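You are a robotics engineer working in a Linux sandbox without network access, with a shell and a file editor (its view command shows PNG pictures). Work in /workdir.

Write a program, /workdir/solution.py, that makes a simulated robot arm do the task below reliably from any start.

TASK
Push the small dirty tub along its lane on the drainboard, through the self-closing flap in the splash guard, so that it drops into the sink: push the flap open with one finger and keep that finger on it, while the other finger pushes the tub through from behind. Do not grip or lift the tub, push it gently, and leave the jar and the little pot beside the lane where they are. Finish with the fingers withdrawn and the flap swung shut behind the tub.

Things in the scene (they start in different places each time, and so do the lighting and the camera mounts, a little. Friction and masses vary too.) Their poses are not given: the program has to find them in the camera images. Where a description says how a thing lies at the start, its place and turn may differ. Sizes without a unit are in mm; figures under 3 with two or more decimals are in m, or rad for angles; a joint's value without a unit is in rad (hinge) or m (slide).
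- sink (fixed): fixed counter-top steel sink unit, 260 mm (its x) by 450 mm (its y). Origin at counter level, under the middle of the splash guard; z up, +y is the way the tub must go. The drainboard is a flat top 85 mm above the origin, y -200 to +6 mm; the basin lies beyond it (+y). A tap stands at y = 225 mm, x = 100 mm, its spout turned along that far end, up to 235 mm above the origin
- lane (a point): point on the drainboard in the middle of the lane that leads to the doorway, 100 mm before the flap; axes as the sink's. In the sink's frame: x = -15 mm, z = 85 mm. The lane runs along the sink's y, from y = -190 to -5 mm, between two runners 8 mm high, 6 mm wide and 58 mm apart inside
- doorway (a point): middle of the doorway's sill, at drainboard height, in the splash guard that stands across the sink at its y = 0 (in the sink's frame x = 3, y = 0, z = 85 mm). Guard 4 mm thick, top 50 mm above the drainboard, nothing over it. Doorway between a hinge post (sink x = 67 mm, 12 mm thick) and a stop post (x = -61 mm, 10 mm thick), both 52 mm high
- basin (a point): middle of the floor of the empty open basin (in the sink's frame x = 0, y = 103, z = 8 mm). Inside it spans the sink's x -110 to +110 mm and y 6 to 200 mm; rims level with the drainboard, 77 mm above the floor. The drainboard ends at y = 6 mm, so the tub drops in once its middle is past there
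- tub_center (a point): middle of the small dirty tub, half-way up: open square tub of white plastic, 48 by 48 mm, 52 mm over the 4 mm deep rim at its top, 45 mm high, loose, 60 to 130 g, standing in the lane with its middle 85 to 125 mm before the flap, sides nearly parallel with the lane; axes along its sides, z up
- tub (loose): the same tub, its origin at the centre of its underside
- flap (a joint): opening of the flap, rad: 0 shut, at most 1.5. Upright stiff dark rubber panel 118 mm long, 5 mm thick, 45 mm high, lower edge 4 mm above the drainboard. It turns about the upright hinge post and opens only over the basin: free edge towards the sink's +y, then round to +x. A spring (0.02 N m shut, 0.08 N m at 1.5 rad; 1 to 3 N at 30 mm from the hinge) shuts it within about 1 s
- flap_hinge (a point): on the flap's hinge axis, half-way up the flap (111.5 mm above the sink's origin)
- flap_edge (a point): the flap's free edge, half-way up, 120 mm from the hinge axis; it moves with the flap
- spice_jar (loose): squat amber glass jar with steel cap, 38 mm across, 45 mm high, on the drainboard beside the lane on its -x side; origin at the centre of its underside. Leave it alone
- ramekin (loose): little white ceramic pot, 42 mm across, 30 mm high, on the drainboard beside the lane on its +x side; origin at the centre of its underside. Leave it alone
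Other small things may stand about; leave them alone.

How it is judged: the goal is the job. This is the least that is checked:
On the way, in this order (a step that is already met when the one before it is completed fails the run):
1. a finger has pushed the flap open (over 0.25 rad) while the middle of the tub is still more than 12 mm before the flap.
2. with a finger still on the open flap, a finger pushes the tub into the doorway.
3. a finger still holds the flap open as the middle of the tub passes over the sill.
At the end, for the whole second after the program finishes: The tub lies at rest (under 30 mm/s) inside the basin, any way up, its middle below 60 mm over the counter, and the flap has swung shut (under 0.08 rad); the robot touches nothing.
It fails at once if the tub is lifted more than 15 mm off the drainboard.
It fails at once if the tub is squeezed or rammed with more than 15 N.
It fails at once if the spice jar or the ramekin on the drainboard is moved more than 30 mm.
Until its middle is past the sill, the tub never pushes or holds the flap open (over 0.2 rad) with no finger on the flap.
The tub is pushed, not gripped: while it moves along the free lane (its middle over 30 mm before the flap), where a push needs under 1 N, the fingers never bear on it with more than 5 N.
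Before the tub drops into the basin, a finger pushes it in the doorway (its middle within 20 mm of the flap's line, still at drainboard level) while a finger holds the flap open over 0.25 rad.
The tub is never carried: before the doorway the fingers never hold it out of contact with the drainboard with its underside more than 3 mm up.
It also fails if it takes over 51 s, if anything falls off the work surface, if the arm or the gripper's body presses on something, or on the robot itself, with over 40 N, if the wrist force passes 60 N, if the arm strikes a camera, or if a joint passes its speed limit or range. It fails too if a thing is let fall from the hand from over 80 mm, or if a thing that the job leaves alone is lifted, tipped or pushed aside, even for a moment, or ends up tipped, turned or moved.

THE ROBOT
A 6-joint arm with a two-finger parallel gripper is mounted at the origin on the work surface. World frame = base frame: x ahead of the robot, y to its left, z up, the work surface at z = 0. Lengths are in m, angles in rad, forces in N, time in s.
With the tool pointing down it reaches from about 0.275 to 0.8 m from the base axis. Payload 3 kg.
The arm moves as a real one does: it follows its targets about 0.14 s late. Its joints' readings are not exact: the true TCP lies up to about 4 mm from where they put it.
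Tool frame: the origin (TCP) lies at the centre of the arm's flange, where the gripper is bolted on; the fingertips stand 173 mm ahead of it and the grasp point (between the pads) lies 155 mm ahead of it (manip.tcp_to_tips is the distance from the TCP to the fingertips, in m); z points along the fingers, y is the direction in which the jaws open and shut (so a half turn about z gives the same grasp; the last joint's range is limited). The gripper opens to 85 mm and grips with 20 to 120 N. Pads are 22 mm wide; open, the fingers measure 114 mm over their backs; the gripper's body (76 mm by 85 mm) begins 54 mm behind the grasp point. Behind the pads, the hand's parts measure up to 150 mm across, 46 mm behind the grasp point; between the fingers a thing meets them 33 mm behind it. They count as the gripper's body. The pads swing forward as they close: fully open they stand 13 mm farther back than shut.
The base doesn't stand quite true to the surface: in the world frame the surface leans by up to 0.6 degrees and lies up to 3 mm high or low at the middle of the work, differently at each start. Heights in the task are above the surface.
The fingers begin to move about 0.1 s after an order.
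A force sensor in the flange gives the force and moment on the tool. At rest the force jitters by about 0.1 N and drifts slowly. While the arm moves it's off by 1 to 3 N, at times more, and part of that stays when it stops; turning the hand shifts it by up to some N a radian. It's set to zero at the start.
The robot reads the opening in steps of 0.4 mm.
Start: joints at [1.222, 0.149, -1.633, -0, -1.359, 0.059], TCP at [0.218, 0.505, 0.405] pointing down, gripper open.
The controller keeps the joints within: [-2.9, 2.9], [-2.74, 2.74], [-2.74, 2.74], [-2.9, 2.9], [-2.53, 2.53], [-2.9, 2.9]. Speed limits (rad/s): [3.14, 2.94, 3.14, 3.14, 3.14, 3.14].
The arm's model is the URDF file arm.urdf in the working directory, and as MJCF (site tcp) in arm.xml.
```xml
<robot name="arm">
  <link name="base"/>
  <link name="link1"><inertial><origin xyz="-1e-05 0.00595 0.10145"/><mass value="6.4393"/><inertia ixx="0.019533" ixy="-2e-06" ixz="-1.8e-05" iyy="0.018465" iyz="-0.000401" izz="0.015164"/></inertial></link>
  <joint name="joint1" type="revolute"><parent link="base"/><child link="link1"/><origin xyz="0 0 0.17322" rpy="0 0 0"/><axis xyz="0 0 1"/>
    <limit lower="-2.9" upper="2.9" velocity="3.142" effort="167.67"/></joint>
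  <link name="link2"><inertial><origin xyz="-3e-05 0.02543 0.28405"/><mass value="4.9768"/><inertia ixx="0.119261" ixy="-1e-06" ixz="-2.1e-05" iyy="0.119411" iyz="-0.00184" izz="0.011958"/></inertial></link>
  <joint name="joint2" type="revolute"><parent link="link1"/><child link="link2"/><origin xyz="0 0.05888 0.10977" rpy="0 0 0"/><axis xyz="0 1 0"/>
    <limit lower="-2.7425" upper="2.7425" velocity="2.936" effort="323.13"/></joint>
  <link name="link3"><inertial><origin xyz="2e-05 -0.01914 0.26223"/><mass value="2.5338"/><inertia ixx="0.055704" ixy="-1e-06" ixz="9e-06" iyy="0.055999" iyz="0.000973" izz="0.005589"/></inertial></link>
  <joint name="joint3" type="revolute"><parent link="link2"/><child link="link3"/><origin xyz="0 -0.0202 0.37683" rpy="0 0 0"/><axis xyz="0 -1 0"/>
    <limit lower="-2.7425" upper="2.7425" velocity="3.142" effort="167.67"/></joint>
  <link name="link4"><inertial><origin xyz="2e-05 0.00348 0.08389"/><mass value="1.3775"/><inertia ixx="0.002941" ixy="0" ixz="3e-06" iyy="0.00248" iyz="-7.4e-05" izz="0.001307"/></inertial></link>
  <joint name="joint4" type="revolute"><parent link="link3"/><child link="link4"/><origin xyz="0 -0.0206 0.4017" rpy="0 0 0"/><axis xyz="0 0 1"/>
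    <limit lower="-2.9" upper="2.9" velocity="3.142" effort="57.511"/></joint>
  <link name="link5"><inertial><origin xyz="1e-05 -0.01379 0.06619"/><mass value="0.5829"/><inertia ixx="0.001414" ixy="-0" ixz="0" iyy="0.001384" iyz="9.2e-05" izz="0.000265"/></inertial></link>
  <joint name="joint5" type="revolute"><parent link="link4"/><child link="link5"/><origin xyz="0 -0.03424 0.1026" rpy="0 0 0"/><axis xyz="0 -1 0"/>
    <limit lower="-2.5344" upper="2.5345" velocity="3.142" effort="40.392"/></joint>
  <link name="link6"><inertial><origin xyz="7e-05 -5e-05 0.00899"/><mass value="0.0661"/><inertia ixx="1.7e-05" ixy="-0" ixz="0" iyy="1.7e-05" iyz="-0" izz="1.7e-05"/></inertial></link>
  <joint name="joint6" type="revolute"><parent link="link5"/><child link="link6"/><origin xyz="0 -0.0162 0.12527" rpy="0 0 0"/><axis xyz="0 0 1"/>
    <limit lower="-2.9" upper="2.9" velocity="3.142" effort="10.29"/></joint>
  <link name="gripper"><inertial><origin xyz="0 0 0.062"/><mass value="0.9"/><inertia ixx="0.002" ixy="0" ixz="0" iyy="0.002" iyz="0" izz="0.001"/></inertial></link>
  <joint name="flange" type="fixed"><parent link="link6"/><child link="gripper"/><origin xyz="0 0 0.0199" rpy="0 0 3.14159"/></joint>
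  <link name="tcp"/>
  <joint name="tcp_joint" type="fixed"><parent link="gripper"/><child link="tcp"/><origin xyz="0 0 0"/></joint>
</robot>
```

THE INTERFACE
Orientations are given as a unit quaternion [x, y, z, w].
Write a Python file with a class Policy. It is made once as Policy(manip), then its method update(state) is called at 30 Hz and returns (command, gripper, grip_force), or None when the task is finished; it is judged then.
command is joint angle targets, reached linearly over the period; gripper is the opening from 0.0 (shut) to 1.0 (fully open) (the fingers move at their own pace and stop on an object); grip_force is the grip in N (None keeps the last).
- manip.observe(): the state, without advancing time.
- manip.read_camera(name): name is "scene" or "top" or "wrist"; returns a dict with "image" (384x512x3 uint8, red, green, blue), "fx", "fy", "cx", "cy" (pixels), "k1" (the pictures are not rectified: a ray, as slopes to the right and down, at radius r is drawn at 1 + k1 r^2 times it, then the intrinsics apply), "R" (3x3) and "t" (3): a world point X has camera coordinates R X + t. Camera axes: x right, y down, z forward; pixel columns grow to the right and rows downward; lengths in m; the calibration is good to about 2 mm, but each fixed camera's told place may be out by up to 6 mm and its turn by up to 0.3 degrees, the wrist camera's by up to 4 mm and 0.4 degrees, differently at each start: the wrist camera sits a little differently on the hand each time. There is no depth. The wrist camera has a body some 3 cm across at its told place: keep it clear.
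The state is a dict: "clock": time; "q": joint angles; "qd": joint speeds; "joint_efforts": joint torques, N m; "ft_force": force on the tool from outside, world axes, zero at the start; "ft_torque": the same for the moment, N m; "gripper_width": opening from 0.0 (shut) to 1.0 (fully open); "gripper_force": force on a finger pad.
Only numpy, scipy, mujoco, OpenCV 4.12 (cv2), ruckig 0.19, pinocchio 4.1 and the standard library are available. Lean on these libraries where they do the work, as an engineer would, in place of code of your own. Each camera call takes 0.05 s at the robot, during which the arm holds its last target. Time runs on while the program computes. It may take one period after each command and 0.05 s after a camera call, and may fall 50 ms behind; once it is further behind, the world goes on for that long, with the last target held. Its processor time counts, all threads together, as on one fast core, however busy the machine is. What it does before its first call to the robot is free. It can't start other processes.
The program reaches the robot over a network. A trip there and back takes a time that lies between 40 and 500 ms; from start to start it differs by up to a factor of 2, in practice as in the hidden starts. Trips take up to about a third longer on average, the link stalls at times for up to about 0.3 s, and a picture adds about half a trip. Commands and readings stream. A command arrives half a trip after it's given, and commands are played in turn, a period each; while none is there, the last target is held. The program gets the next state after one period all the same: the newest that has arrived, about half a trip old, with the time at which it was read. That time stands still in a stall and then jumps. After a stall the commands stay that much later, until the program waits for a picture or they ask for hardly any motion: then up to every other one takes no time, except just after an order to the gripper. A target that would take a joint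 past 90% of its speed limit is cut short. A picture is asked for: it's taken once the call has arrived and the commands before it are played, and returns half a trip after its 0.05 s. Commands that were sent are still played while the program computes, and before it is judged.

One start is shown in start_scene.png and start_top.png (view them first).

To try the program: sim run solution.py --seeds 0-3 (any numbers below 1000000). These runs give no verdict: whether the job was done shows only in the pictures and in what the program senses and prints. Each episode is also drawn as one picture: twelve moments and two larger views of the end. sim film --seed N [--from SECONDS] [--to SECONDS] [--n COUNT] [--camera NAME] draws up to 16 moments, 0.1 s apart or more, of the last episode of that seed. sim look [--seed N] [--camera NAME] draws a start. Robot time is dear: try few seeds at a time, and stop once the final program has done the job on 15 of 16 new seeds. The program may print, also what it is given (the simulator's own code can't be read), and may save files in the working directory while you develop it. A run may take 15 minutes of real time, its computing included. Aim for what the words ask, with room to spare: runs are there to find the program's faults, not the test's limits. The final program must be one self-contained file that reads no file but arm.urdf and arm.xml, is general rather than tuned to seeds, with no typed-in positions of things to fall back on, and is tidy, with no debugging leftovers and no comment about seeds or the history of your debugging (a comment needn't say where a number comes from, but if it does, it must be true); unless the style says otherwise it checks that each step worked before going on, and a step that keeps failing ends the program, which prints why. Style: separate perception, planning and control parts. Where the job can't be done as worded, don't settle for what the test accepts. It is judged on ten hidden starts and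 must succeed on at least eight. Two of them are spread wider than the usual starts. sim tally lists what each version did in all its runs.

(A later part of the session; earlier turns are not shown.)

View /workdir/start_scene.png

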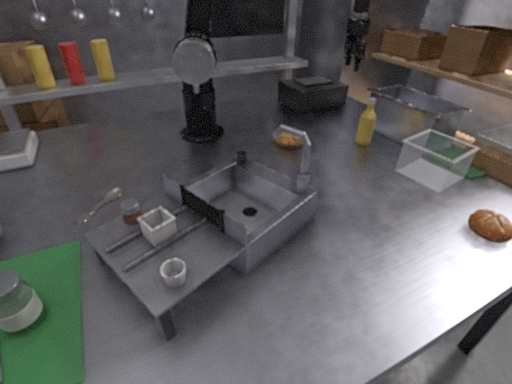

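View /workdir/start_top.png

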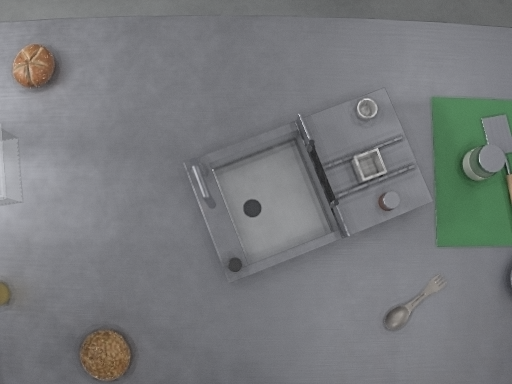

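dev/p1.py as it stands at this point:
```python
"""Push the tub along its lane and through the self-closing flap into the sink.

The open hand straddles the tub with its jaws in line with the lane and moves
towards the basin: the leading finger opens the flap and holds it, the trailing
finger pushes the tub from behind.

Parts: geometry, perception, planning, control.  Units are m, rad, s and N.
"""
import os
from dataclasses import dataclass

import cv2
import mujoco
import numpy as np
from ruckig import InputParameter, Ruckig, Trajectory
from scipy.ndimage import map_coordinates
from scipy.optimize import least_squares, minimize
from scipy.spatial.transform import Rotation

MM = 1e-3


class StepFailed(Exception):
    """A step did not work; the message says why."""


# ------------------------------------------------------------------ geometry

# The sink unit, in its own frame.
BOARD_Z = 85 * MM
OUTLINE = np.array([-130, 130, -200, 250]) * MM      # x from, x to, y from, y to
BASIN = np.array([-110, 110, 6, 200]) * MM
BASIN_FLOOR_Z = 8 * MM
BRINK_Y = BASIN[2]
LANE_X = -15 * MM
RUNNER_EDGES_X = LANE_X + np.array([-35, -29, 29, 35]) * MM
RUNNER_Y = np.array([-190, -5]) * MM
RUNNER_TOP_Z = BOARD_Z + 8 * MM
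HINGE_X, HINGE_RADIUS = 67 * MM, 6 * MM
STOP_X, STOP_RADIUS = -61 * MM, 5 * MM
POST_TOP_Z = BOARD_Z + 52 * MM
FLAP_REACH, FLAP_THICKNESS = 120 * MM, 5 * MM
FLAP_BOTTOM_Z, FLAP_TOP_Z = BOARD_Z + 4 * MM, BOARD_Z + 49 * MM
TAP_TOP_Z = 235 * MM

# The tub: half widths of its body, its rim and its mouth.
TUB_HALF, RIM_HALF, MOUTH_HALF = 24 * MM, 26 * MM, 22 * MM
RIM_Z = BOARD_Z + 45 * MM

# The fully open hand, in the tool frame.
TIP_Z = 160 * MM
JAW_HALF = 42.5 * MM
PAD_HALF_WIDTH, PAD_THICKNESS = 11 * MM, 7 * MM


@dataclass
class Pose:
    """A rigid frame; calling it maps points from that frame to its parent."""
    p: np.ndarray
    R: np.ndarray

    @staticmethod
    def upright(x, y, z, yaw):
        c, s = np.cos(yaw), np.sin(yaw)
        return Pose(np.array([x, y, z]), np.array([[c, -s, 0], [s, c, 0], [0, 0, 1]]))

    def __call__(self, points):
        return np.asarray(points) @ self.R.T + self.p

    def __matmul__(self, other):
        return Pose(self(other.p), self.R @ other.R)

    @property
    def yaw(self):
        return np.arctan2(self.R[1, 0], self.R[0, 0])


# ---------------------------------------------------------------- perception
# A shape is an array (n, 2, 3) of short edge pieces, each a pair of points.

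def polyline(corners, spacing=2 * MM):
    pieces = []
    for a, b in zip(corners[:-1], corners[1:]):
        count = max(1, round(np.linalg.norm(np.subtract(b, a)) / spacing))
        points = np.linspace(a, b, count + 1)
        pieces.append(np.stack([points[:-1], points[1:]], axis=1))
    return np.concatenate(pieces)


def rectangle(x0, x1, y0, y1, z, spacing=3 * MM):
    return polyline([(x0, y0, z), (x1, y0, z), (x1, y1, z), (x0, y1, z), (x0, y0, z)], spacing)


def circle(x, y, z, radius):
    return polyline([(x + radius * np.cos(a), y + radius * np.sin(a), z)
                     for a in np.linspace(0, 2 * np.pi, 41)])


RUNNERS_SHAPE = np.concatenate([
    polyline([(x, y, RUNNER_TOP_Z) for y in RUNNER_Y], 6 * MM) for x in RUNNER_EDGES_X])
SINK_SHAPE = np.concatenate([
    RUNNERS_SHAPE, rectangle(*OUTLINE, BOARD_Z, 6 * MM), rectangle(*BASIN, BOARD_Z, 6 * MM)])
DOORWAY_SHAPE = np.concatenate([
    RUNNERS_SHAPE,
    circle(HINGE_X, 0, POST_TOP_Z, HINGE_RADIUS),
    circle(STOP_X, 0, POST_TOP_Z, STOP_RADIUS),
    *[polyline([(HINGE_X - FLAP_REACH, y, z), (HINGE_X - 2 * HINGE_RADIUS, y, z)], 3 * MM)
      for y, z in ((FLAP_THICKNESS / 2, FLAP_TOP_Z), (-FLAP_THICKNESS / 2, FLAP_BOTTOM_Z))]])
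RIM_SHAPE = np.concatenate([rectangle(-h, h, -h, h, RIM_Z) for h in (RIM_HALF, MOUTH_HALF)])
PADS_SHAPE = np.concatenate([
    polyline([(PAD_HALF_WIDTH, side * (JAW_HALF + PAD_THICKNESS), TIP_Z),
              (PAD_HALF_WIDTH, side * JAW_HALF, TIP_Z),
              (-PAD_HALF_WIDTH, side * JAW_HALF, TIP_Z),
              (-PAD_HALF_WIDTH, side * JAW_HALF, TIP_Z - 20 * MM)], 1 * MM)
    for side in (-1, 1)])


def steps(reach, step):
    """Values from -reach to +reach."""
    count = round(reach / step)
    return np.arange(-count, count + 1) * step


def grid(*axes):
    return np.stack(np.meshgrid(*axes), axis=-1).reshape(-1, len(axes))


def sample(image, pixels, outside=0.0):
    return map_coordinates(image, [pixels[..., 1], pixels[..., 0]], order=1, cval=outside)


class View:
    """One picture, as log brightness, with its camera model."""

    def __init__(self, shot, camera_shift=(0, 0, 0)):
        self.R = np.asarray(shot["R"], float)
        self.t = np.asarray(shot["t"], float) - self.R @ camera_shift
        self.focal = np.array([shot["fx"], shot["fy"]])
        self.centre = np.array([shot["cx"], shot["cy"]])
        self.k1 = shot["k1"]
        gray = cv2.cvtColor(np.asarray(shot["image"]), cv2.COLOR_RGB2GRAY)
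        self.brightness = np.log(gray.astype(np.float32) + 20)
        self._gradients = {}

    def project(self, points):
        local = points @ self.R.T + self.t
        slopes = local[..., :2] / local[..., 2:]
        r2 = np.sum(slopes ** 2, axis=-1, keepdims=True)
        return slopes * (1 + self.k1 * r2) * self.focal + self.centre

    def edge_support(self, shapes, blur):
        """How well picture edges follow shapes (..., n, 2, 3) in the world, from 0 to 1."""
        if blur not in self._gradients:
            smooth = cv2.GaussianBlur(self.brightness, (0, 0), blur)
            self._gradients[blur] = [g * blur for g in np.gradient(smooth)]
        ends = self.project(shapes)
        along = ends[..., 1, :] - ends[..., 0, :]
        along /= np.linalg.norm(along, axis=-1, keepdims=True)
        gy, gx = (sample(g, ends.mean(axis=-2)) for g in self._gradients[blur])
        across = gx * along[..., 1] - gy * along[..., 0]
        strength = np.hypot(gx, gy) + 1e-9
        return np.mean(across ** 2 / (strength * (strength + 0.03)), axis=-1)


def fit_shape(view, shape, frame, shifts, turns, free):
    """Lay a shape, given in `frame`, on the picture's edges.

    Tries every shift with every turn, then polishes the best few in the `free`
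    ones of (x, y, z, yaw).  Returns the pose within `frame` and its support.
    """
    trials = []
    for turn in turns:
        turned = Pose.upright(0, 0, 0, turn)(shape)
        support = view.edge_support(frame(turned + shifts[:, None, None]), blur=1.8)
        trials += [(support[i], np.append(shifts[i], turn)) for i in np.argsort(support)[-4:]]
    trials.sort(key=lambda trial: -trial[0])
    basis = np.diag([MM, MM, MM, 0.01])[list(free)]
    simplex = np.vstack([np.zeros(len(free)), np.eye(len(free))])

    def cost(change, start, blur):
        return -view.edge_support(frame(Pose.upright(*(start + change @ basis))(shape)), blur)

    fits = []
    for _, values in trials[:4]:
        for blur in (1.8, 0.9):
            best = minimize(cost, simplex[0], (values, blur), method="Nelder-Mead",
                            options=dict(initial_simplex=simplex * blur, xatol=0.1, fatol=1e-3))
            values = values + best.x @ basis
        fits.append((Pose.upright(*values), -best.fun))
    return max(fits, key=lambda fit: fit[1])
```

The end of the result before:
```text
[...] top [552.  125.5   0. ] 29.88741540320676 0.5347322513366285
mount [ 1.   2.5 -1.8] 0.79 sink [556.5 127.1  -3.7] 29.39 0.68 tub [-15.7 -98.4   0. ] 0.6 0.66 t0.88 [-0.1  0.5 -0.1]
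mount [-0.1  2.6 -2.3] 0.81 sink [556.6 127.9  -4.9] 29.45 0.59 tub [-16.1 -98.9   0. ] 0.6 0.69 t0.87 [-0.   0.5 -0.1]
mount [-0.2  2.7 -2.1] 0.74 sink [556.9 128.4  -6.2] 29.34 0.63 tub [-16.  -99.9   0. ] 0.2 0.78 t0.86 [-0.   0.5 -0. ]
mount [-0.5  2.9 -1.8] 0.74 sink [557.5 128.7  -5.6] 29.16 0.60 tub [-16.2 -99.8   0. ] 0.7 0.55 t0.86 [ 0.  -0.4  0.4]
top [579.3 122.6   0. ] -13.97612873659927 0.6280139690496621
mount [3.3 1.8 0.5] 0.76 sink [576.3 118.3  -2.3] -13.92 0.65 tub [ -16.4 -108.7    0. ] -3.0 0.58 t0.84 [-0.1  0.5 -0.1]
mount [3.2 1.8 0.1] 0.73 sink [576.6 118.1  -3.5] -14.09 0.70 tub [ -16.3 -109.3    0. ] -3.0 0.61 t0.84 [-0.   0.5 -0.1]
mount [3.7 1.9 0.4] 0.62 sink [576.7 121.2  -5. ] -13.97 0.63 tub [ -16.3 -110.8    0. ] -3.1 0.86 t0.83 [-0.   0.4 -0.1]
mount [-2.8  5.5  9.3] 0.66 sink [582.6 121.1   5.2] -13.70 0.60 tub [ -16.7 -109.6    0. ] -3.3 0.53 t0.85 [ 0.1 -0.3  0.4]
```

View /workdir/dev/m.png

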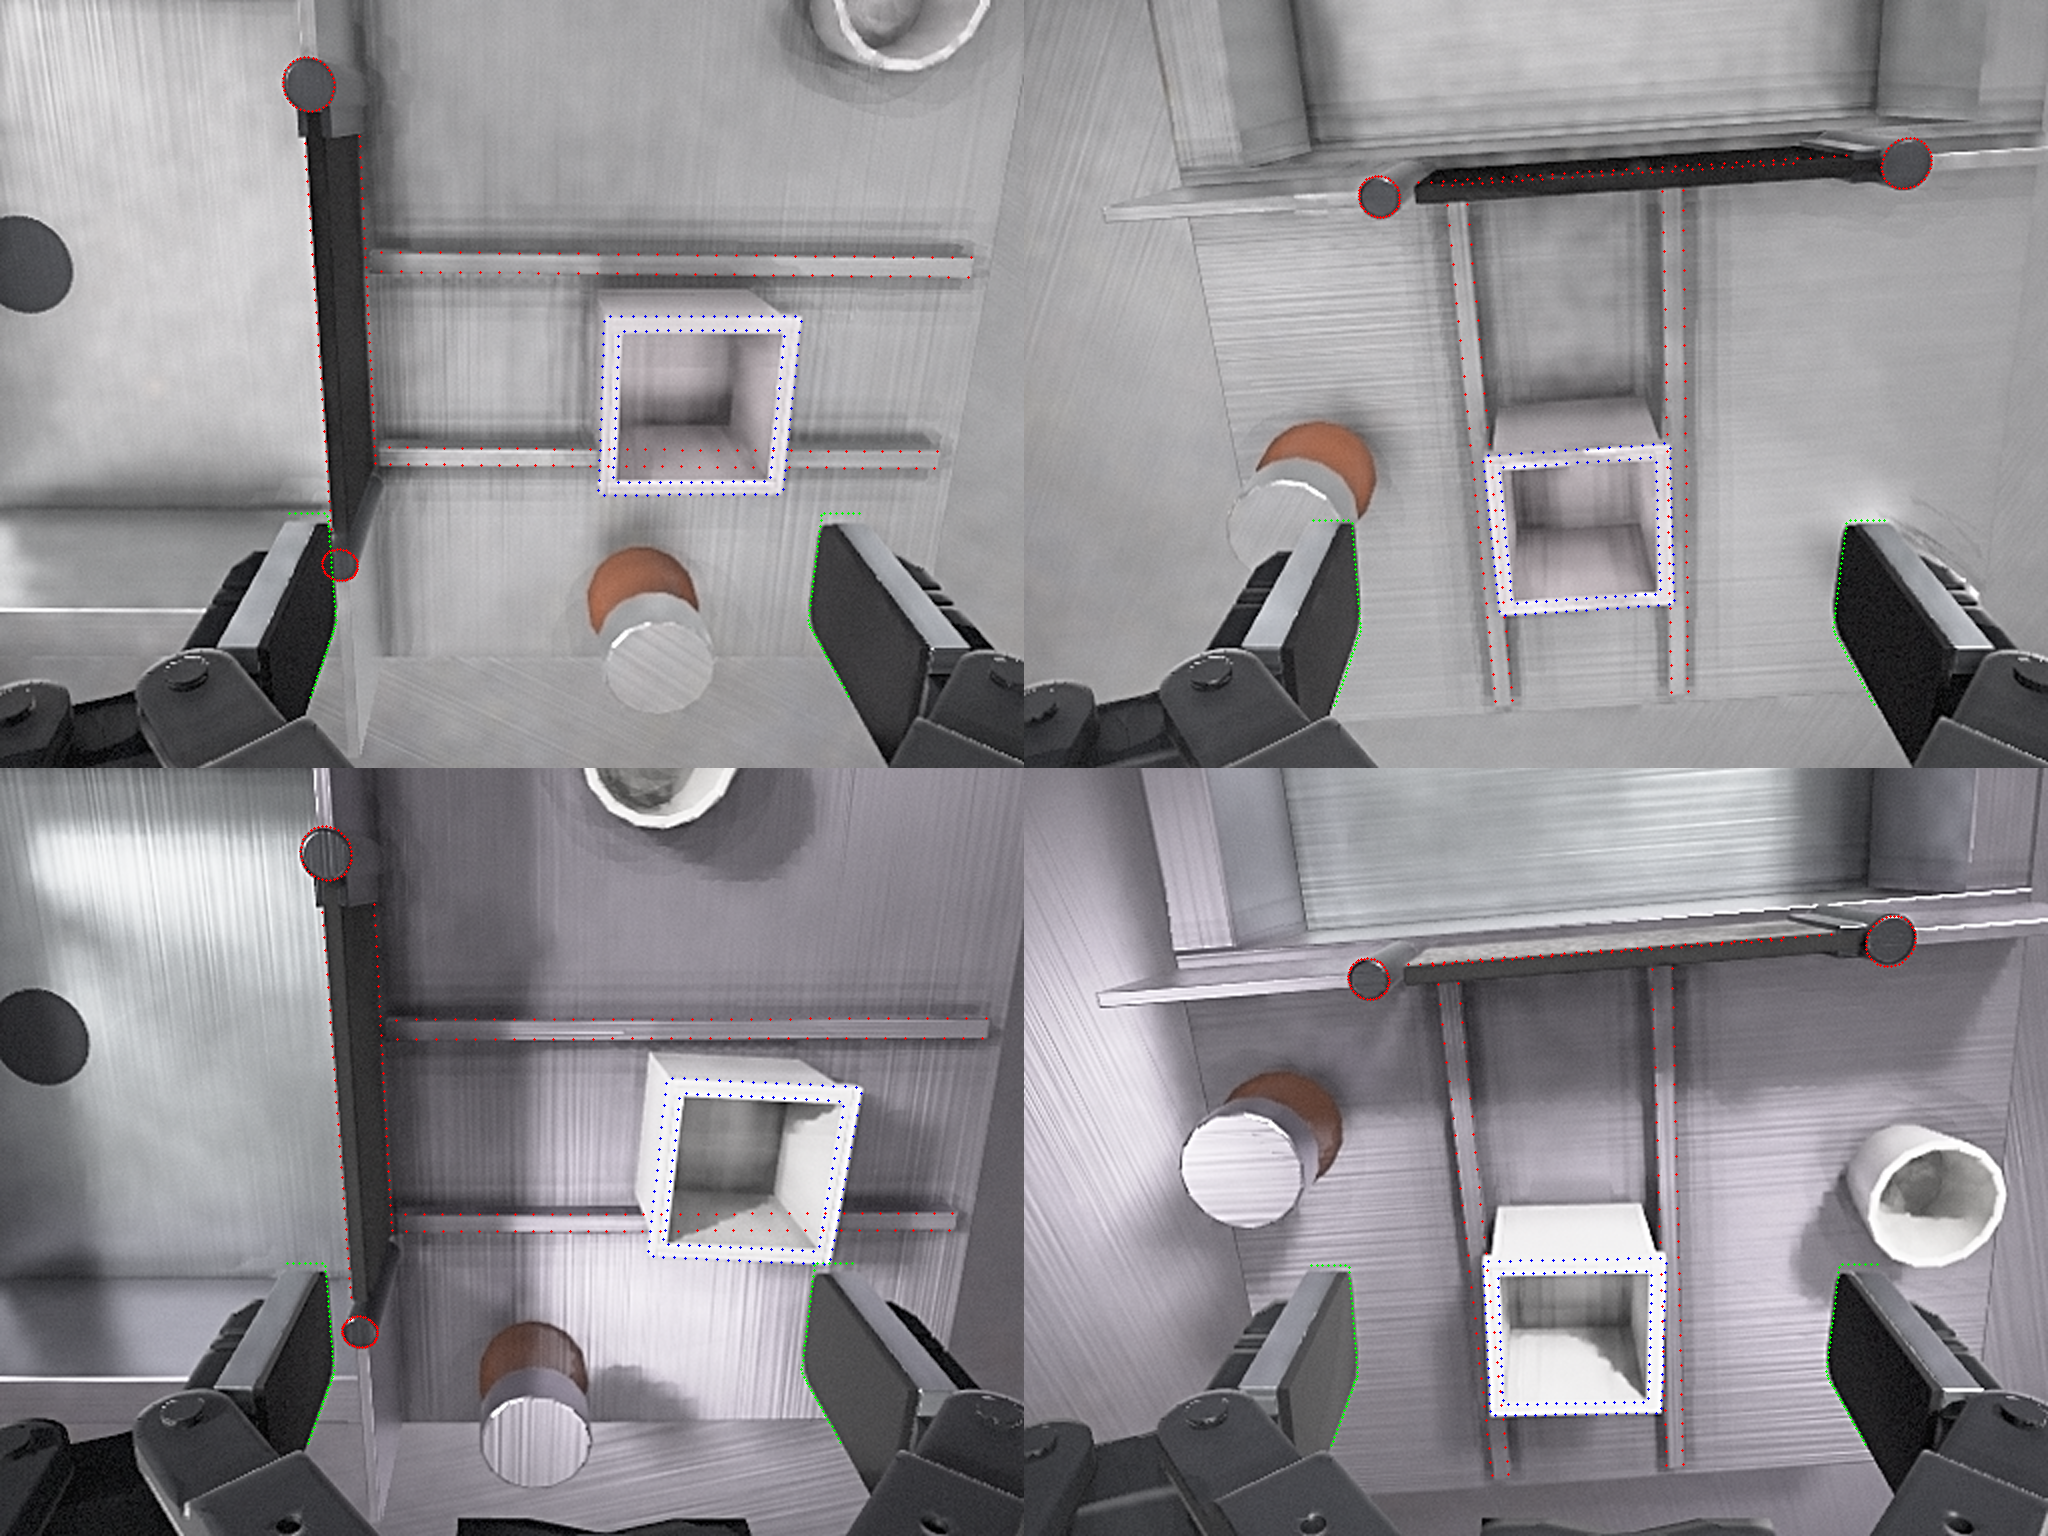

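```bash
cd /workdir; python3 - <<'E'
s=open('dev/p1.py').read()
s=s.replace("24 * MM, 26 * MM, 22 * MM","24 * MM, 26 * MM, 21 * MM")
s=s.replace("PAD_HALF_WIDTH, PAD_THICKNESS = 11 * MM, 7 * MM","PAD_HALF_WIDTH = 11 * MM")
s=s.replace("""(PAD_HALF_WIDTH, side * (JAW_HALF + PAD_THICKNESS), TIP_Z),
              (PAD_HALF""","(PAD_HALF")
s=s.replace("least_squares, minimize","minimize")
s=s.replace("camera_shift=(0, 0, 0)","mount_error=0.0").replace("- self.R @ camera_shift","+ mount_error")
s=s.replace('''    @property
    def yaw''','''    def inverse(self):
        return Pose(-self.R.T @ self.p, self.R.T)

    @property
    def yaw''')
s=s.replace('''        self.focal =''','''        self.eye = -self.R.T @ self.t
        self.focal =''')
s+='''

def find_sink(view):
    """The sink's pose from the top camera, searched over the whole reach and all headings."""
    cell = 4 * MM
    xs, ys = np.arange(-0.1, 1.1, cell), np.arange(-0.8, 0.8, cell)
    plane = np.dstack([*np.meshgrid(xs, ys), np.full((len(ys), len(xs)), BOARD_Z)])
    plan = sample(cv2.GaussianBlur(view.brightness, (0, 0), 0.7), view.project(plane), np.nan)
    gradient = np.nan_to_num(cv2.Sobel(plan, -1, 1, 0) + 1j * cv2.Sobel(plan, -1, 0, 1)) / 8
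    # Squaring keeps an edge's direction and forgets which side is the brighter.
    edges = gradient ** 2 / (np.abs(gradient) ** 2 + 0.025 ** 2)
    edges = np.dstack([edges.real, edges.imag]).astype(np.float32)

    half = int(np.linalg.norm(SINK_SHAPE[..., :2], axis=-1).max() / cell) + 2
    matches = []
    for yaw in np.radians(np.arange(-180, 180, 2.5)):
        template = np.zeros((2 * half + 1, 2 * half + 1, 2), np.float32)
        ends = Pose.upright(0, 0, 0, yaw)(SINK_SHAPE)[..., :2] / cell + half
        across = -np.exp(2j * np.angle((ends[:, 1] - ends[:, 0]) @ [1, 1j]))
        for (a, b), value in zip(np.rint(ends * 16).astype(int).tolist(), across):
            cv2.line(template, a, b, (value.real, value.imag), shift=4)
        _, peak, _, (col, row) = cv2.minMaxLoc(cv2.matchTemplate(edges, template, cv2.TM_CCORR))
        matches.append((peak / np.sum(template ** 2), xs[col + half], ys[row + half], yaw))
    _, x, y, yaw = max(matches)

    rough = Pose.upright(x, y, 0, yaw)
    near = steps(cell, cell / 2)
    change, support = fit_shape(view, SINK_SHAPE, rough, grid(near, near, [0]),
                                steps(0.02, 0.02), free=(0, 1, 3))
    if support < 0.33:
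        raise StepFailed(f"no sink in the top picture (edge support {support:.2f})")
    return rough @ change


def find_mount_error(shots, tool):
    """The wrist camera's misplacement, in its own axes, from where the open pads appear.

    `tool` is the hand's pose in the last shot.  The pads keep their place in
    the picture, so averaging shots from different places fades the background.
    """
    blend = np.mean([shot["image"] for shot in shots], axis=0).astype(np.uint8)
    view = View({**shots[-1], "image": blend})
    near = steps(4.5 * MM, 1.5 * MM)
    change, support = fit_shape(view, PADS_SHAPE, tool, grid(near, near, near), [0], free=(0, 1, 2))
    if support < 0.5 or np.linalg.norm(change.p) > 9 * MM:
        raise StepFailed("the finger pads are not where they belong in the wrist picture")
    return view.R @ tool.R @ change.p


def refine_sink(view, sink):
    """The sink's pose from a wrist picture of the lane and the shut flap."""
    near = steps(21 * MM, 1.5 * MM)
    change, support = fit_shape(view, DOORWAY_SHAPE, sink, grid(near, near, [0]),
                                steps(0.02, 0.02), free=(0, 1, 2, 3))
    sink = sink @ change
    if support < 0.48 or abs(sink.p[2]) > 12 * MM:
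        raise StepFailed(f"the doorway does not fit the wrist picture (edge support {support:.2f})")
    return sink


def find_tub(view, sink, y, reach):
    """The pose in the sink of the tub standing in the lane within `reach` of `y`, or None."""
    shifts = grid(LANE_X + steps(6 * MM, 1.5 * MM), y + steps(reach, 1.5 * MM), [0])
    tub, support = fit_shape(view, RIM_SHAPE, sink, shifts, steps(0.2, 0.05), free=(0, 1, 3))
    return tub if support > 0.45 else None


def flap_angle(view, sink):
    """How far the flap stands open, from the outline of its half nearer the hinge."""
    def outline(angle):
        flap = sink @ Pose.upright(HINGE_X, 0, 0, -angle)
        eye_y = flap.inverse()(view.eye)[1]
        near_y = np.copysign(FLAP_THICKNESS / 2, eye_y)
        near_z = FLAP_BOTTOM_Z if abs(eye_y) > FLAP_THICKNESS / 2 else FLAP_TOP_Z
        return flap(np.concatenate([polyline([(-15 * MM, y, z), (-70 * MM, y, z)])
                                    for y, z in ((-near_y, FLAP_TOP_Z), (near_y, near_z))]))

    angles = np.arange(-0.05, 1.5, 0.005)
    outlines = np.array([outline(angle) for angle in angles])
    far, near = np.split(outlines[:, :, 0], 2, axis=1)
    panel = sample(view.brightness, view.project((far + near) / 2), view.brightness.max())
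    score = view.edge_support(outlines, blur=2.5) - 0.3 * np.median(panel, axis=1)
    return angles[np.argmax(score)]


# ------------------------------------------------------------------ planning

PERIOD = 1 / 30
TRAVEL_Z = TAP_TOP_Z + TIP_Z + 70 * MM       # TCP height at which the fingers clear the tap
TRAVEL_SPEED, APPROACH_SPEED, PUSH_SPEED = 0.20, 0.045, 0.025

# Hand poses in the sink's frame: jaws in line with the lane, camera on the hinge side.
POINTING_DOWN = np.diag([1.0, -1.0, -1.0])
LANE_VIEWPOINT = Pose(np.array([-25, -48, 390]) * MM, POINTING_DOWN)
BASIN_VIEWPOINT = Pose(np.array([-10, 60, 400]) * MM, POINTING_DOWN)

# The hand leans back so that the fingertip meets the tub's wall low down,
# under the rim, where a push cannot tip it.
LEANING = Rotation.from_euler("x", 8, degrees=True).as_matrix() @ POINTING_DOWN
PUSH_Z = BOARD_Z + 17 * MM                   # heights of the trailing fingertip
HOVER_Z = POST_TOP_Z + 15 * MM
RUN_UP = 13 * MM                             # gap behind the tub when the hand comes down

# Stations along the lane, as the y of the middle of a tub against the trailing finger.
FLAP_FREE_Y = -82 * MM                       # leading finger clear of the shut flap
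FLAP_OPEN_Y = -36 * MM                       # flap well open, tub still short of the doorway
DROP_Y = BRINK_Y + 12 * MM
SWERVE_Y = BRINK_Y - 4 * MM


def pushing_pose(x, y, z=PUSH_Z):
    """The hand, with its trailing fingertip at height z behind a tub whose middle is at x, y."""
    return Pose(np.array([x, y - TUB_HALF, z]) - LEANING @ [0, JAW_HALF, TIP_Z], LEANING)


def doorway_pose(y):
    """The hand in the doorway.

    As the tub reaches the brink the hand bends towards the hinge, which opens
    the flap wider for the tumbling tub and keeps the finger off its free edge.
    """
    past = max(0.0, y - SWERVE_Y)
    return pushing_pose(LANE_X + 1.2 * (np.hypot(past, 4 * MM) - 4 * MM), y)


def time_profile(distance, speed, acceleration):
    """The shares of a smooth rest-to-rest move that are done after each period."""
    distance = max(distance, 1e-6)
    request, trajectory = InputParameter(1), Trajectory(1)
    request.current_position, request.target_position = [0.0], [distance]
    request.max_velocity, request.max_acceleration = [speed], [acceleration]
    request.max_jerk = [6 * acceleration]
    Ruckig(1).calculate(request, trajectory)
    times = np.linspace(0, trajectory.duration, int(trajectory.duration / PERIOD) + 2)[1:]
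    return [trajectory.at_time(t)[0][0] / distance for t in times]


class Planner:
    """Turns moves of the hand into joint targets, one for each period."""

    def __init__(self):
        beside = os.path.join(os.path.dirname(os.path.abspath(__file__)), "arm.xml")
        self.model = mujoco.MjModel.from_xml_path(beside if os.path.exists(beside) else "arm.xml")
        self.data = mujoco.MjData(self.model)
        self.tcp = self.data.site("tcp")

    def tool_pose(self, q):
        self.data.qpos[:] = q
        mujoco.mj_kinematics(self.model, self.data)
        return Pose(self.tcp.xpos.copy(), self.tcp.xmat.reshape(3, 3).copy())

    def joints_for(self, goal, q):
        """Inverse kinematics, on the branch of `q`."""
        jacobian = np.zeros((6, 6))
        low, high = self.model.jnt_range.T
        for _ in range(100):
            tool = self.tool_pose(q)
            error = np.r_[goal.p - tool.p, Rotation.from_matrix(goal.R @ tool.R.T).as_rotvec()]
            if np.linalg.norm(error) < 1e-6 and np.all((low + 0.05 < q) & (q < high - 0.05)):
                return q
            mujoco.mj_comPos(self.model, self.data)
            mujoco.mj_jacSite(self.model, self.data, jacobian[:3], jacobian[3:], self.tcp.id)
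            change = np.linalg.lstsq(jacobian, error, rcond=1e-3)[0]
            q = q + change / max(1.0, np.abs(change).max() / 0.2)
        raise StepFailed(f"the arm cannot reach {np.round(goal.p, 3)}")

    def swing(self, q, goal):
        """A straight line in joint space."""
        change = self.joints_for(goal, q) - q
        return [q + share * change for share in time_profile(np.abs(change).max(), 1.0, 2.0)]

    def line(self, q, goal, speed):
        """A straight line of the TCP."""
        start = self.tool_pose(q)
        shift = goal.p - start.p
        turn = Rotation.from_matrix(goal.R @ start.R.T).as_rotvec()
        length = max(np.linalg.norm(shift), TIP_Z * np.linalg.norm(turn))
        return self._through(q, [
            Pose(start.p + share * shift, Rotation.from_rotvec(share * turn).as_matrix() @ start.R)
            for share in time_profile(length, speed, 3 * speed)])

    def doorway_path(self, q, sink, y_from, y_to, speed):
        """From one station in the doorway to another."""
        return self._through(q, [sink @ doorway_pose(y_from + share * (y_to - y_from))
                                 for share in time_profile(abs(y_to - y_from), speed, 4 * speed)])

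    def _through(self, q, poses):
        path = []
        for pose in poses:
            q = self.joints_for(pose, q)
            path.append(q)
        return path


# ------------------------------------------------------------------- control

OPEN, GRIP_FORCE = 1.0, 20.0
BLOCKED_FORCE = 7.0
ATTEMPTS = 3
LATEST_ATTEMPT = 26.0                        # a later attempt would run out of time


class Motion:
    """Streams planned paths to the arm.  Each move is a generator of joint targets."""

    def __init__(self, planner, state):
        self.planner = planner
        self.state = state
        self.target = np.array(state["q"], float)

    def follow(self, path):
        for self.target in path:
            yield self.target

    def line(self, goal, speed=TRAVEL_SPEED):
        yield from self.follow(self.planner.line(self.target, goal, speed))

    def hold(self, seconds):
        yield from [self.target] * round(seconds / PERIOD)

    def settle(self):
        """Wait until the readings show the arm at rest on its target."""
        for _ in range(round(3.0 / PERIOD)):
            if (np.abs(self.state["q"] - self.target).max() < 0.004
                    and np.abs(self.state["qd"]).max() < 0.01):
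                return
            yield self.target
        raise StepFailed("the arm did not come to rest on its target")

    def guarded(self, path):
        """Follow a path to its end; back away along it if the hand meets resistance."""
        unloaded = np.array(self.state["ft_force"])
        for target in chain(self.follow(path), self.settle()):
            yield target
            force = np.linalg.norm(self.state["ft_force"] - unloaded)
            if force > BLOCKED_FORCE:
                felt_at = np.argmin(np.linalg.norm(np.array(path) - self.state["q"], axis=1))
                clear = self.planner.tool_pose(path[max(0, felt_at - 8)])
                yield from self.line(clear)
                raise StepFailed(f"the hand met {force:.1f} N of resistance")


class Policy:
    """Runs the steps of the job in order and checks each before going on."""

    def __init__(self, manip):
        self.manip = manip
        self.planner = Planner()
        self.motion = Motion(self.planner, manip.observe())
        self.sink = None
        self.pad_shots = []
        self.mount_error = 0.0
        self.script = self.run()

    def update(self, state):
        self.motion.state = state
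        target = next(self.script, None)
        return None if target is None else (target, OPEN, GRIP_FORCE)

    def run(self):
        try:
            yield from self.retry(self.go_to_sink)
            yield from self.retry(self.push_tub_through)
            yield from self.retry(self.check_result)
            print("Done: the tub is in the basin and the flap is shut.")
        except StepFailed as failure:
            print(f"Stopped: {failure}.")

    def retry(self, step):
        for attempt in range(1, ATTEMPTS + 1):
            try:
                return (yield from step())
            except StepFailed as failure:
                if attempt == ATTEMPTS:
                    raise
                print(f"Trying again: {failure}.")
                yield from self.motion.hold(0.3)

    def wrist_view(self):
        return View(self.manip.read_camera("wrist"), self.mount_error)

    def go_to_sink(self):
        self.pad_shots.append(self.manip.read_camera("wrist"))
        self.sink = find_sink(View(self.manip.read_camera("top")))
        here, there = self.planner.tool_pose(self.motion.target), self.sink @ LANE_VIEWPOINT
        here.p[2] = there.p[2] = TRAVEL_Z
        yield from self.motion.line(here)
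        yield from self.motion.follow(self.planner.swing(self.motion.target, there))

    def push_tub_through(self):
        tub = yield from self.survey()
        try:
            yield from self.straddle(tub)
            yield from self.open_flap(tub)
            yield from self.push_over_brink()
        except StepFailed:
            yield from self.lift_clear()
            raise
        yield from self.lift_clear()

    def survey(self):
        """Measure the sink and the tub from close by, relative to the fingers."""
        yield from self.motion.line(self.sink @ LANE_VIEWPOINT)
        yield from self.motion.settle()
        shot = self.manip.read_camera("wrist")
        self.pad_shots.append(shot)
        tool = self.planner.tool_pose(self.manip.observe()["q"])
        self.mount_error = find_mount_error(self.pad_shots, tool)
        view = View(shot, self.mount_error)
        self.sink = refine_sink(view, self.sink)
        tub = find_tub(view, self.sink, y=-110 * MM, reach=50 * MM)
        if tub is None:
            raise StepFailed("the tub is not in its lane")
        return tub

    def straddle(self, tub):
        """Lower one finger behind the tub and the other between the tub and the flap."""
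        x, y, _ = tub.p
        yield from self.motion.line(self.sink @ pushing_pose(x, y - RUN_UP, HOVER_Z))
        yield from self.motion.settle()
        yield from self.guarded_line(pushing_pose(x, y - RUN_UP), APPROACH_SPEED)
        if find_tub(self.wrist_view(), self.sink, y, reach=4 * MM) is None:
            print("the tub is not between the fingers")

    def open_flap(self, tub):
        """Push the tub along the lane until the leading finger has opened the flap."""
        yield from self.guarded_line(doorway_pose(FLAP_OPEN_Y), PUSH_SPEED)
        view = self.wrist_view()
        print(flap_angle(view, self.sink), find_tub(view, self.sink, FLAP_OPEN_Y, reach=6 * MM))

    def push_over_brink(self):
        yield from self.guarded_doorway(FLAP_OPEN_Y, DROP_Y, PUSH_SPEED)
        view = self.wrist_view()
        print(flap_angle(view, self.sink), find_tub(view, self.sink, DROP_Y, reach=6 * MM))
        yield from self.guarded_doorway(DROP_Y, FLAP_FREE_Y, APPROACH_SPEED)

    def lift_clear(self):
        above = self.planner.tool_pose(self.motion.target)
        above.p[2] += HOVER_Z - PUSH_Z
        yield from self.motion.line(above, TRAVEL_SPEED / 2)

    def check_result(self):
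        yield from self.motion.line(self.sink @ BASIN_VIEWPOINT)
        yield from self.motion.settle()
        view = self.wrist_view()
        print(flap_angle(view, self.sink))

    def guarded_line(self, pose, speed):
        yield from self.motion.guarded(self.planner.line(self.motion.target, self.sink @ pose, speed))

    def guarded_doorway(self, y_from, y_to, speed):
        yield from self.motion.guarded(
            self.planner.doorway_path(self.motion.target, self.sink, y_from, y_to, speed))
'''
s=s.replace("from dataclasses import dataclass\n","from dataclasses import dataclass\nfrom itertools import chain\n")
open('solution.py','w').write(s)
E
cat > dev/hook.py <<'E'

import pickle as _pk, time as _t
_P=Policy; _fs=fit_shape
def fit_shape(view,shape,*a,**k):
    r=_fs(view,shape,*a,**k); print(' fit',len(shape),np.round(r[0].p*1e3,1),'%.1f deg %.2f'%(np.degrees(r[0].yaw),r[1])); return r
class _M:
    def __init__(s,m): s.m=m; s.shots=[]
    def observe(s): return s.m.observe()
    def read_camera(s,n):
        c=s.m.read_camera(n); s.shots.append((n,c,s.m.observe())); return c
class Policy(_P):
    def __init__(s,m): s.log=[]; super().__init__(_M(m))
    def update(s,st):
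        r=super().update(st); s.log.append((st,s.motion.target))
        if r is None:
            f='/workdir/dev/r_%d_%d.pkl'%(s.sink.p[0]*1e3,s.sink.p[1]*1e3); print(f,[round(x[2]['clock'],1) for x in s.manip.shots])
            _pk.dump(dict(log=s.log,shots=s.manip.shots,sink=(s.sink.p,s.sink.R),me=s.mount_error),open(f,'wb'))
        return r
E
cat solution.py dev/hook.py > dev/logged.py; sim run dev/logged.py --seeds 0,5
```

```text
seed 0: ran (23.78 s, 2.13 s of it while the program computed)
  peaks (forces smoothed over 0.04 s; joint_speed as a share of its limit): {'wrist_N': 1.17, 'joint_speed': 0.32}
  printed:
     fit 498 [-0.4  0.8  0. ] -0.5 deg 0.54
     fit 84 [-1.4  2.2 -2.7] 0.0 deg 0.86
     fit 276 [-2.5 -3.  -0.2] -0.1 deg 0.71
     fit 124 [-13.5 -87.8   0. ] 1.8 deg 0.77
     fit 124 [-12.8 -88.3   0. ] 1.4 deg 0.42
    the tub is not between the fingers
     fit 124 [-11.5 -36.1   0. ] -0.1 deg 0.48
    0.4699999999999998 Pose(p=array([-0.01145464, -0.03608296,  0.        ]), R=array([[ 0.99999733,  0.00231032,  0.        ],
           [-0.00231032,  0.99999733,  0.        ],
           [ 0.        ,  0.        ,  1.        ]]))
     fit 124 [-10.6  23.1   0. ] 10.8 deg 0.14
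    1.0049999999999994 None
    0.014999999999999972
    Done: the tub is in the basin and the flap is shut.
    /workdir/dev/r_528_-68.pkl [0.2, 0.4, 5.7, 9.8, 13.4, 16.6, 22.4]
seed 5: ran (24.37 s, 2.14 s of it while the program computed)
  peaks (forces smoothed over 0.04 s; joint_speed as a share of its limit): {'wrist_N': 1.08, 'joint_speed': 0.32}
  printed:
     fit 498 [-0.3 -1.5  0. ] -1.4 deg 0.63
     fit 84 [ 3.4  1.8 -0. ] 0.0 deg 0.85
     fit 276 [-2.1 -4.8 -1.8] 0.3 deg 0.65
     fit 124 [ -16.6 -108.6    0. ] -3.2 deg 0.68
     fit 124 [ -15.6 -108.6    0. ] -2.9 deg 0.53
     fit 124 [-14.3 -35.9   0. ] 0.2 deg 0.62
    0.4749999999999997 Pose(p=array([-0.01434291, -0.03593513,  0.        ]), R=array([[ 0.99999346, -0.00361753,  0.        ],
           [ 0.00361753,  0.99999346,  0.        ],
           [ 0.        ,  0.        ,  1.        ]]))
     fit 124 [-2.1 20.1  0. ] 8.6 deg 0.20
    1.0049999999999994 None
    0.09499999999999993
    Done: the tub is in the basin and the flap is shut.
    /workdir/dev/r_576_118.pkl [0.2, 0.4, 5.4, 9.6, 13.9, 17.1, 23.0]
seed 0 drawn, picture: /workdir/pics/film_6_0.png
seed 5 drawn, picture: /workdir/pics/film_6_5.png
2 run
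```

```bash
cd /workdir; cat > dev/show.py <<'E'
import pickle,sys,cv2,numpy as np
rows=[]
for f in sys.argv[1:]:
    D=pickle.load(open(f,'rb')); rows.append(np.hstack([s[1]['image'][...,::-1] for s in D['shots'][-4:]]))
cv2.imwrite('/workdir/dev/m.png',np.vstack(rows))
E
python3 dev/show.py dev/r_*.pkl; sim film --seed 0 --from 15.0 --to 16.5 --n 16 --camera wrist
```

View /workdir/dev/m.png

View /workdir/pics/film_6_0.png

```text
picture: /workdir/pics/part_0_0.png
```

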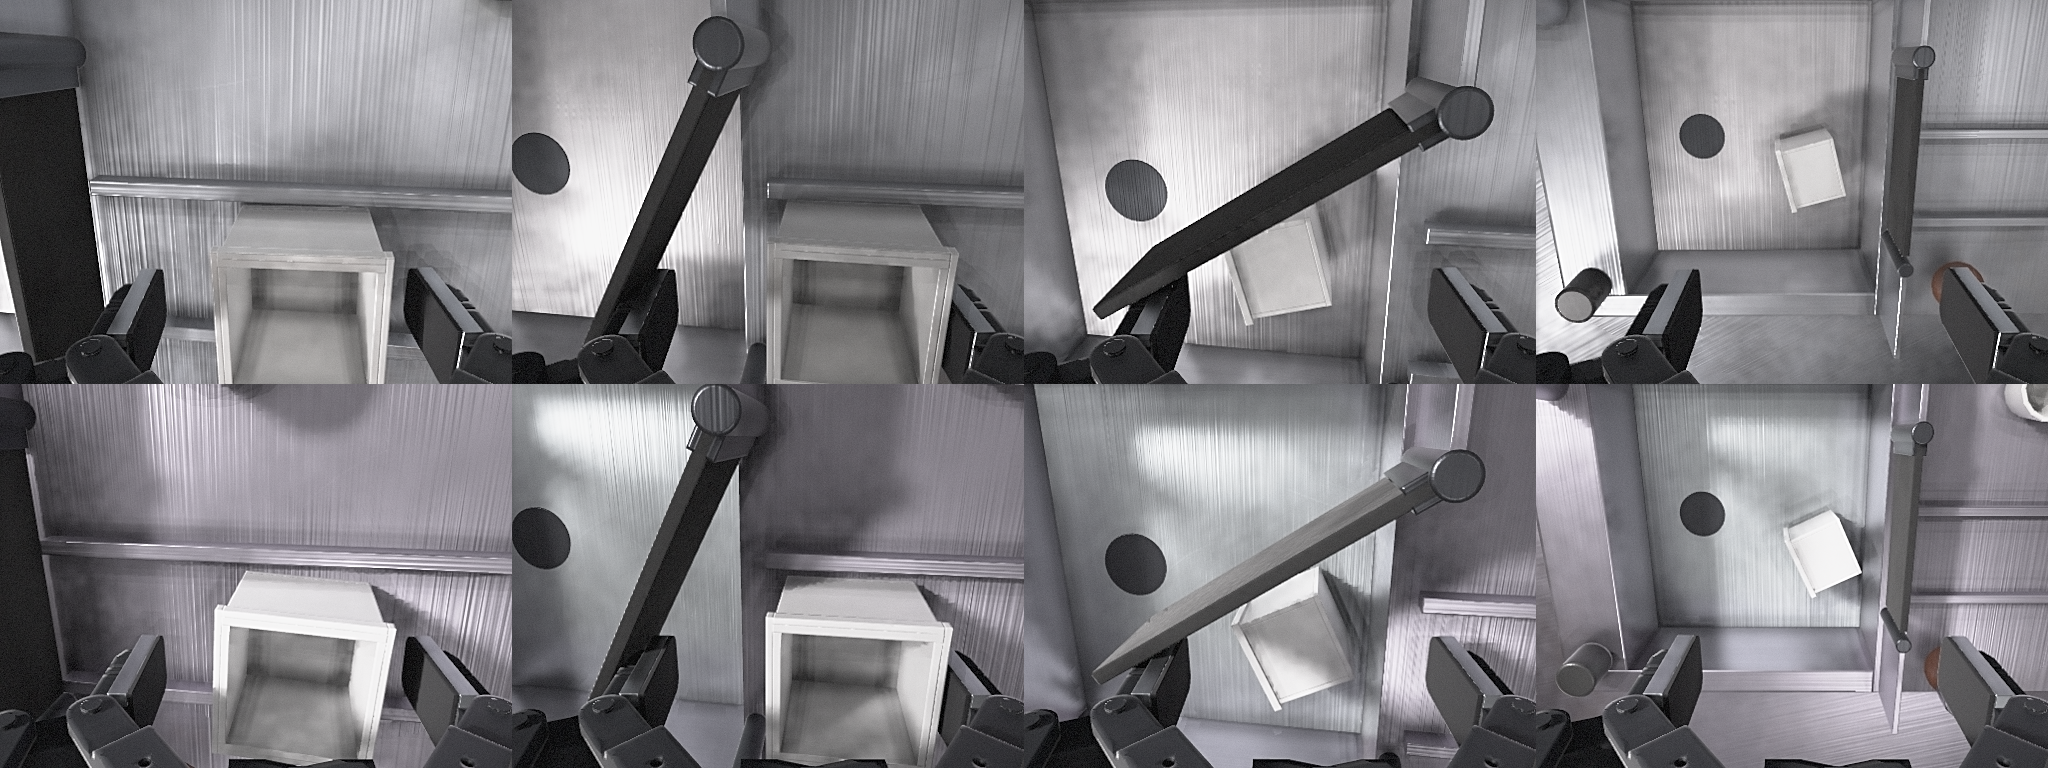

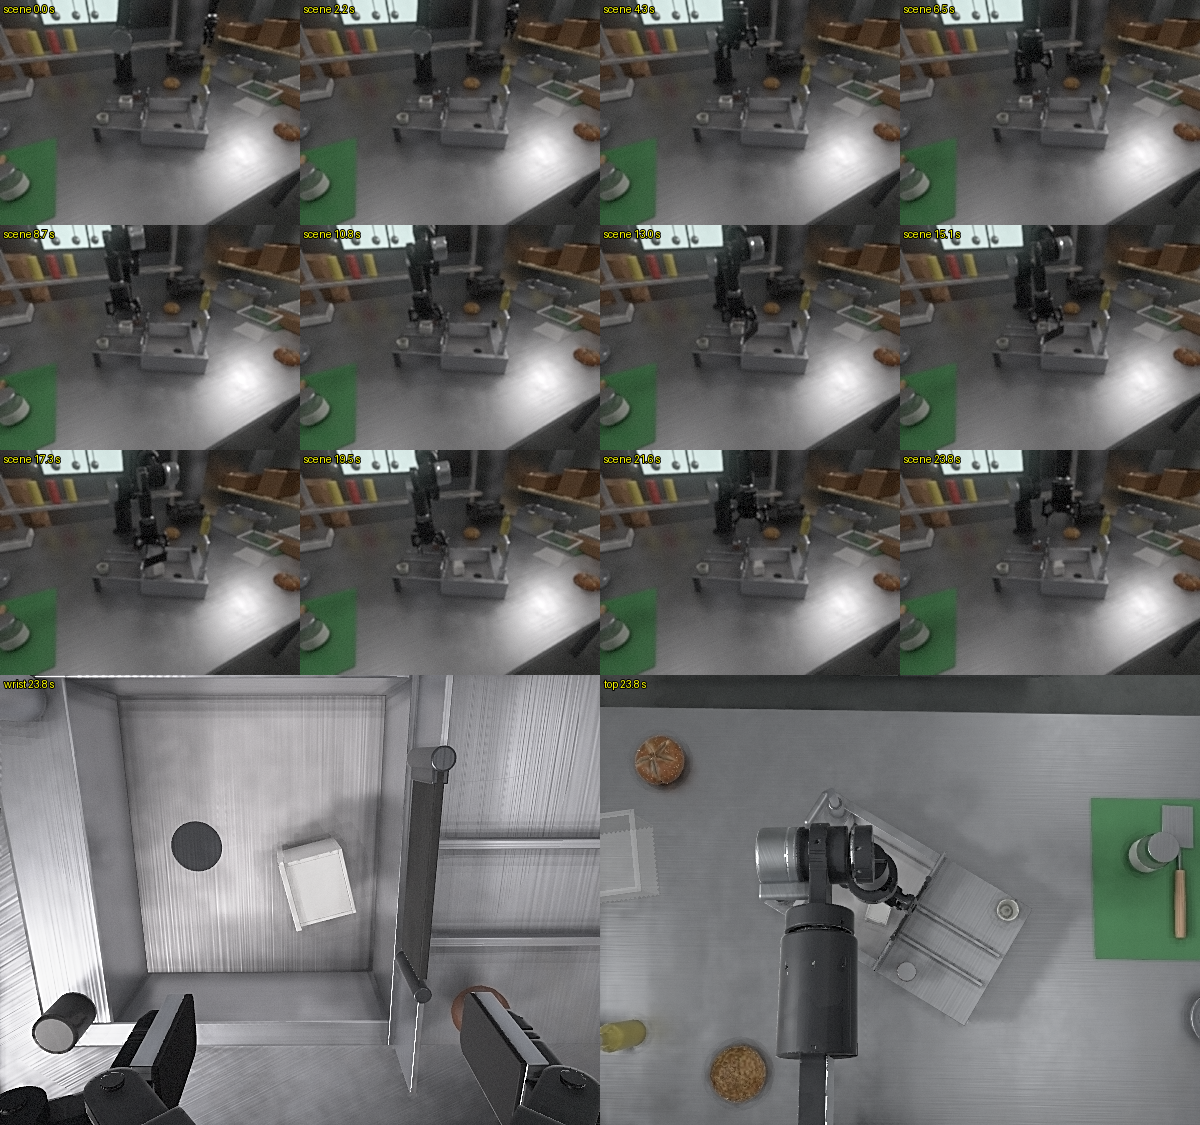

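View /workdir/pics/part_0_0.png

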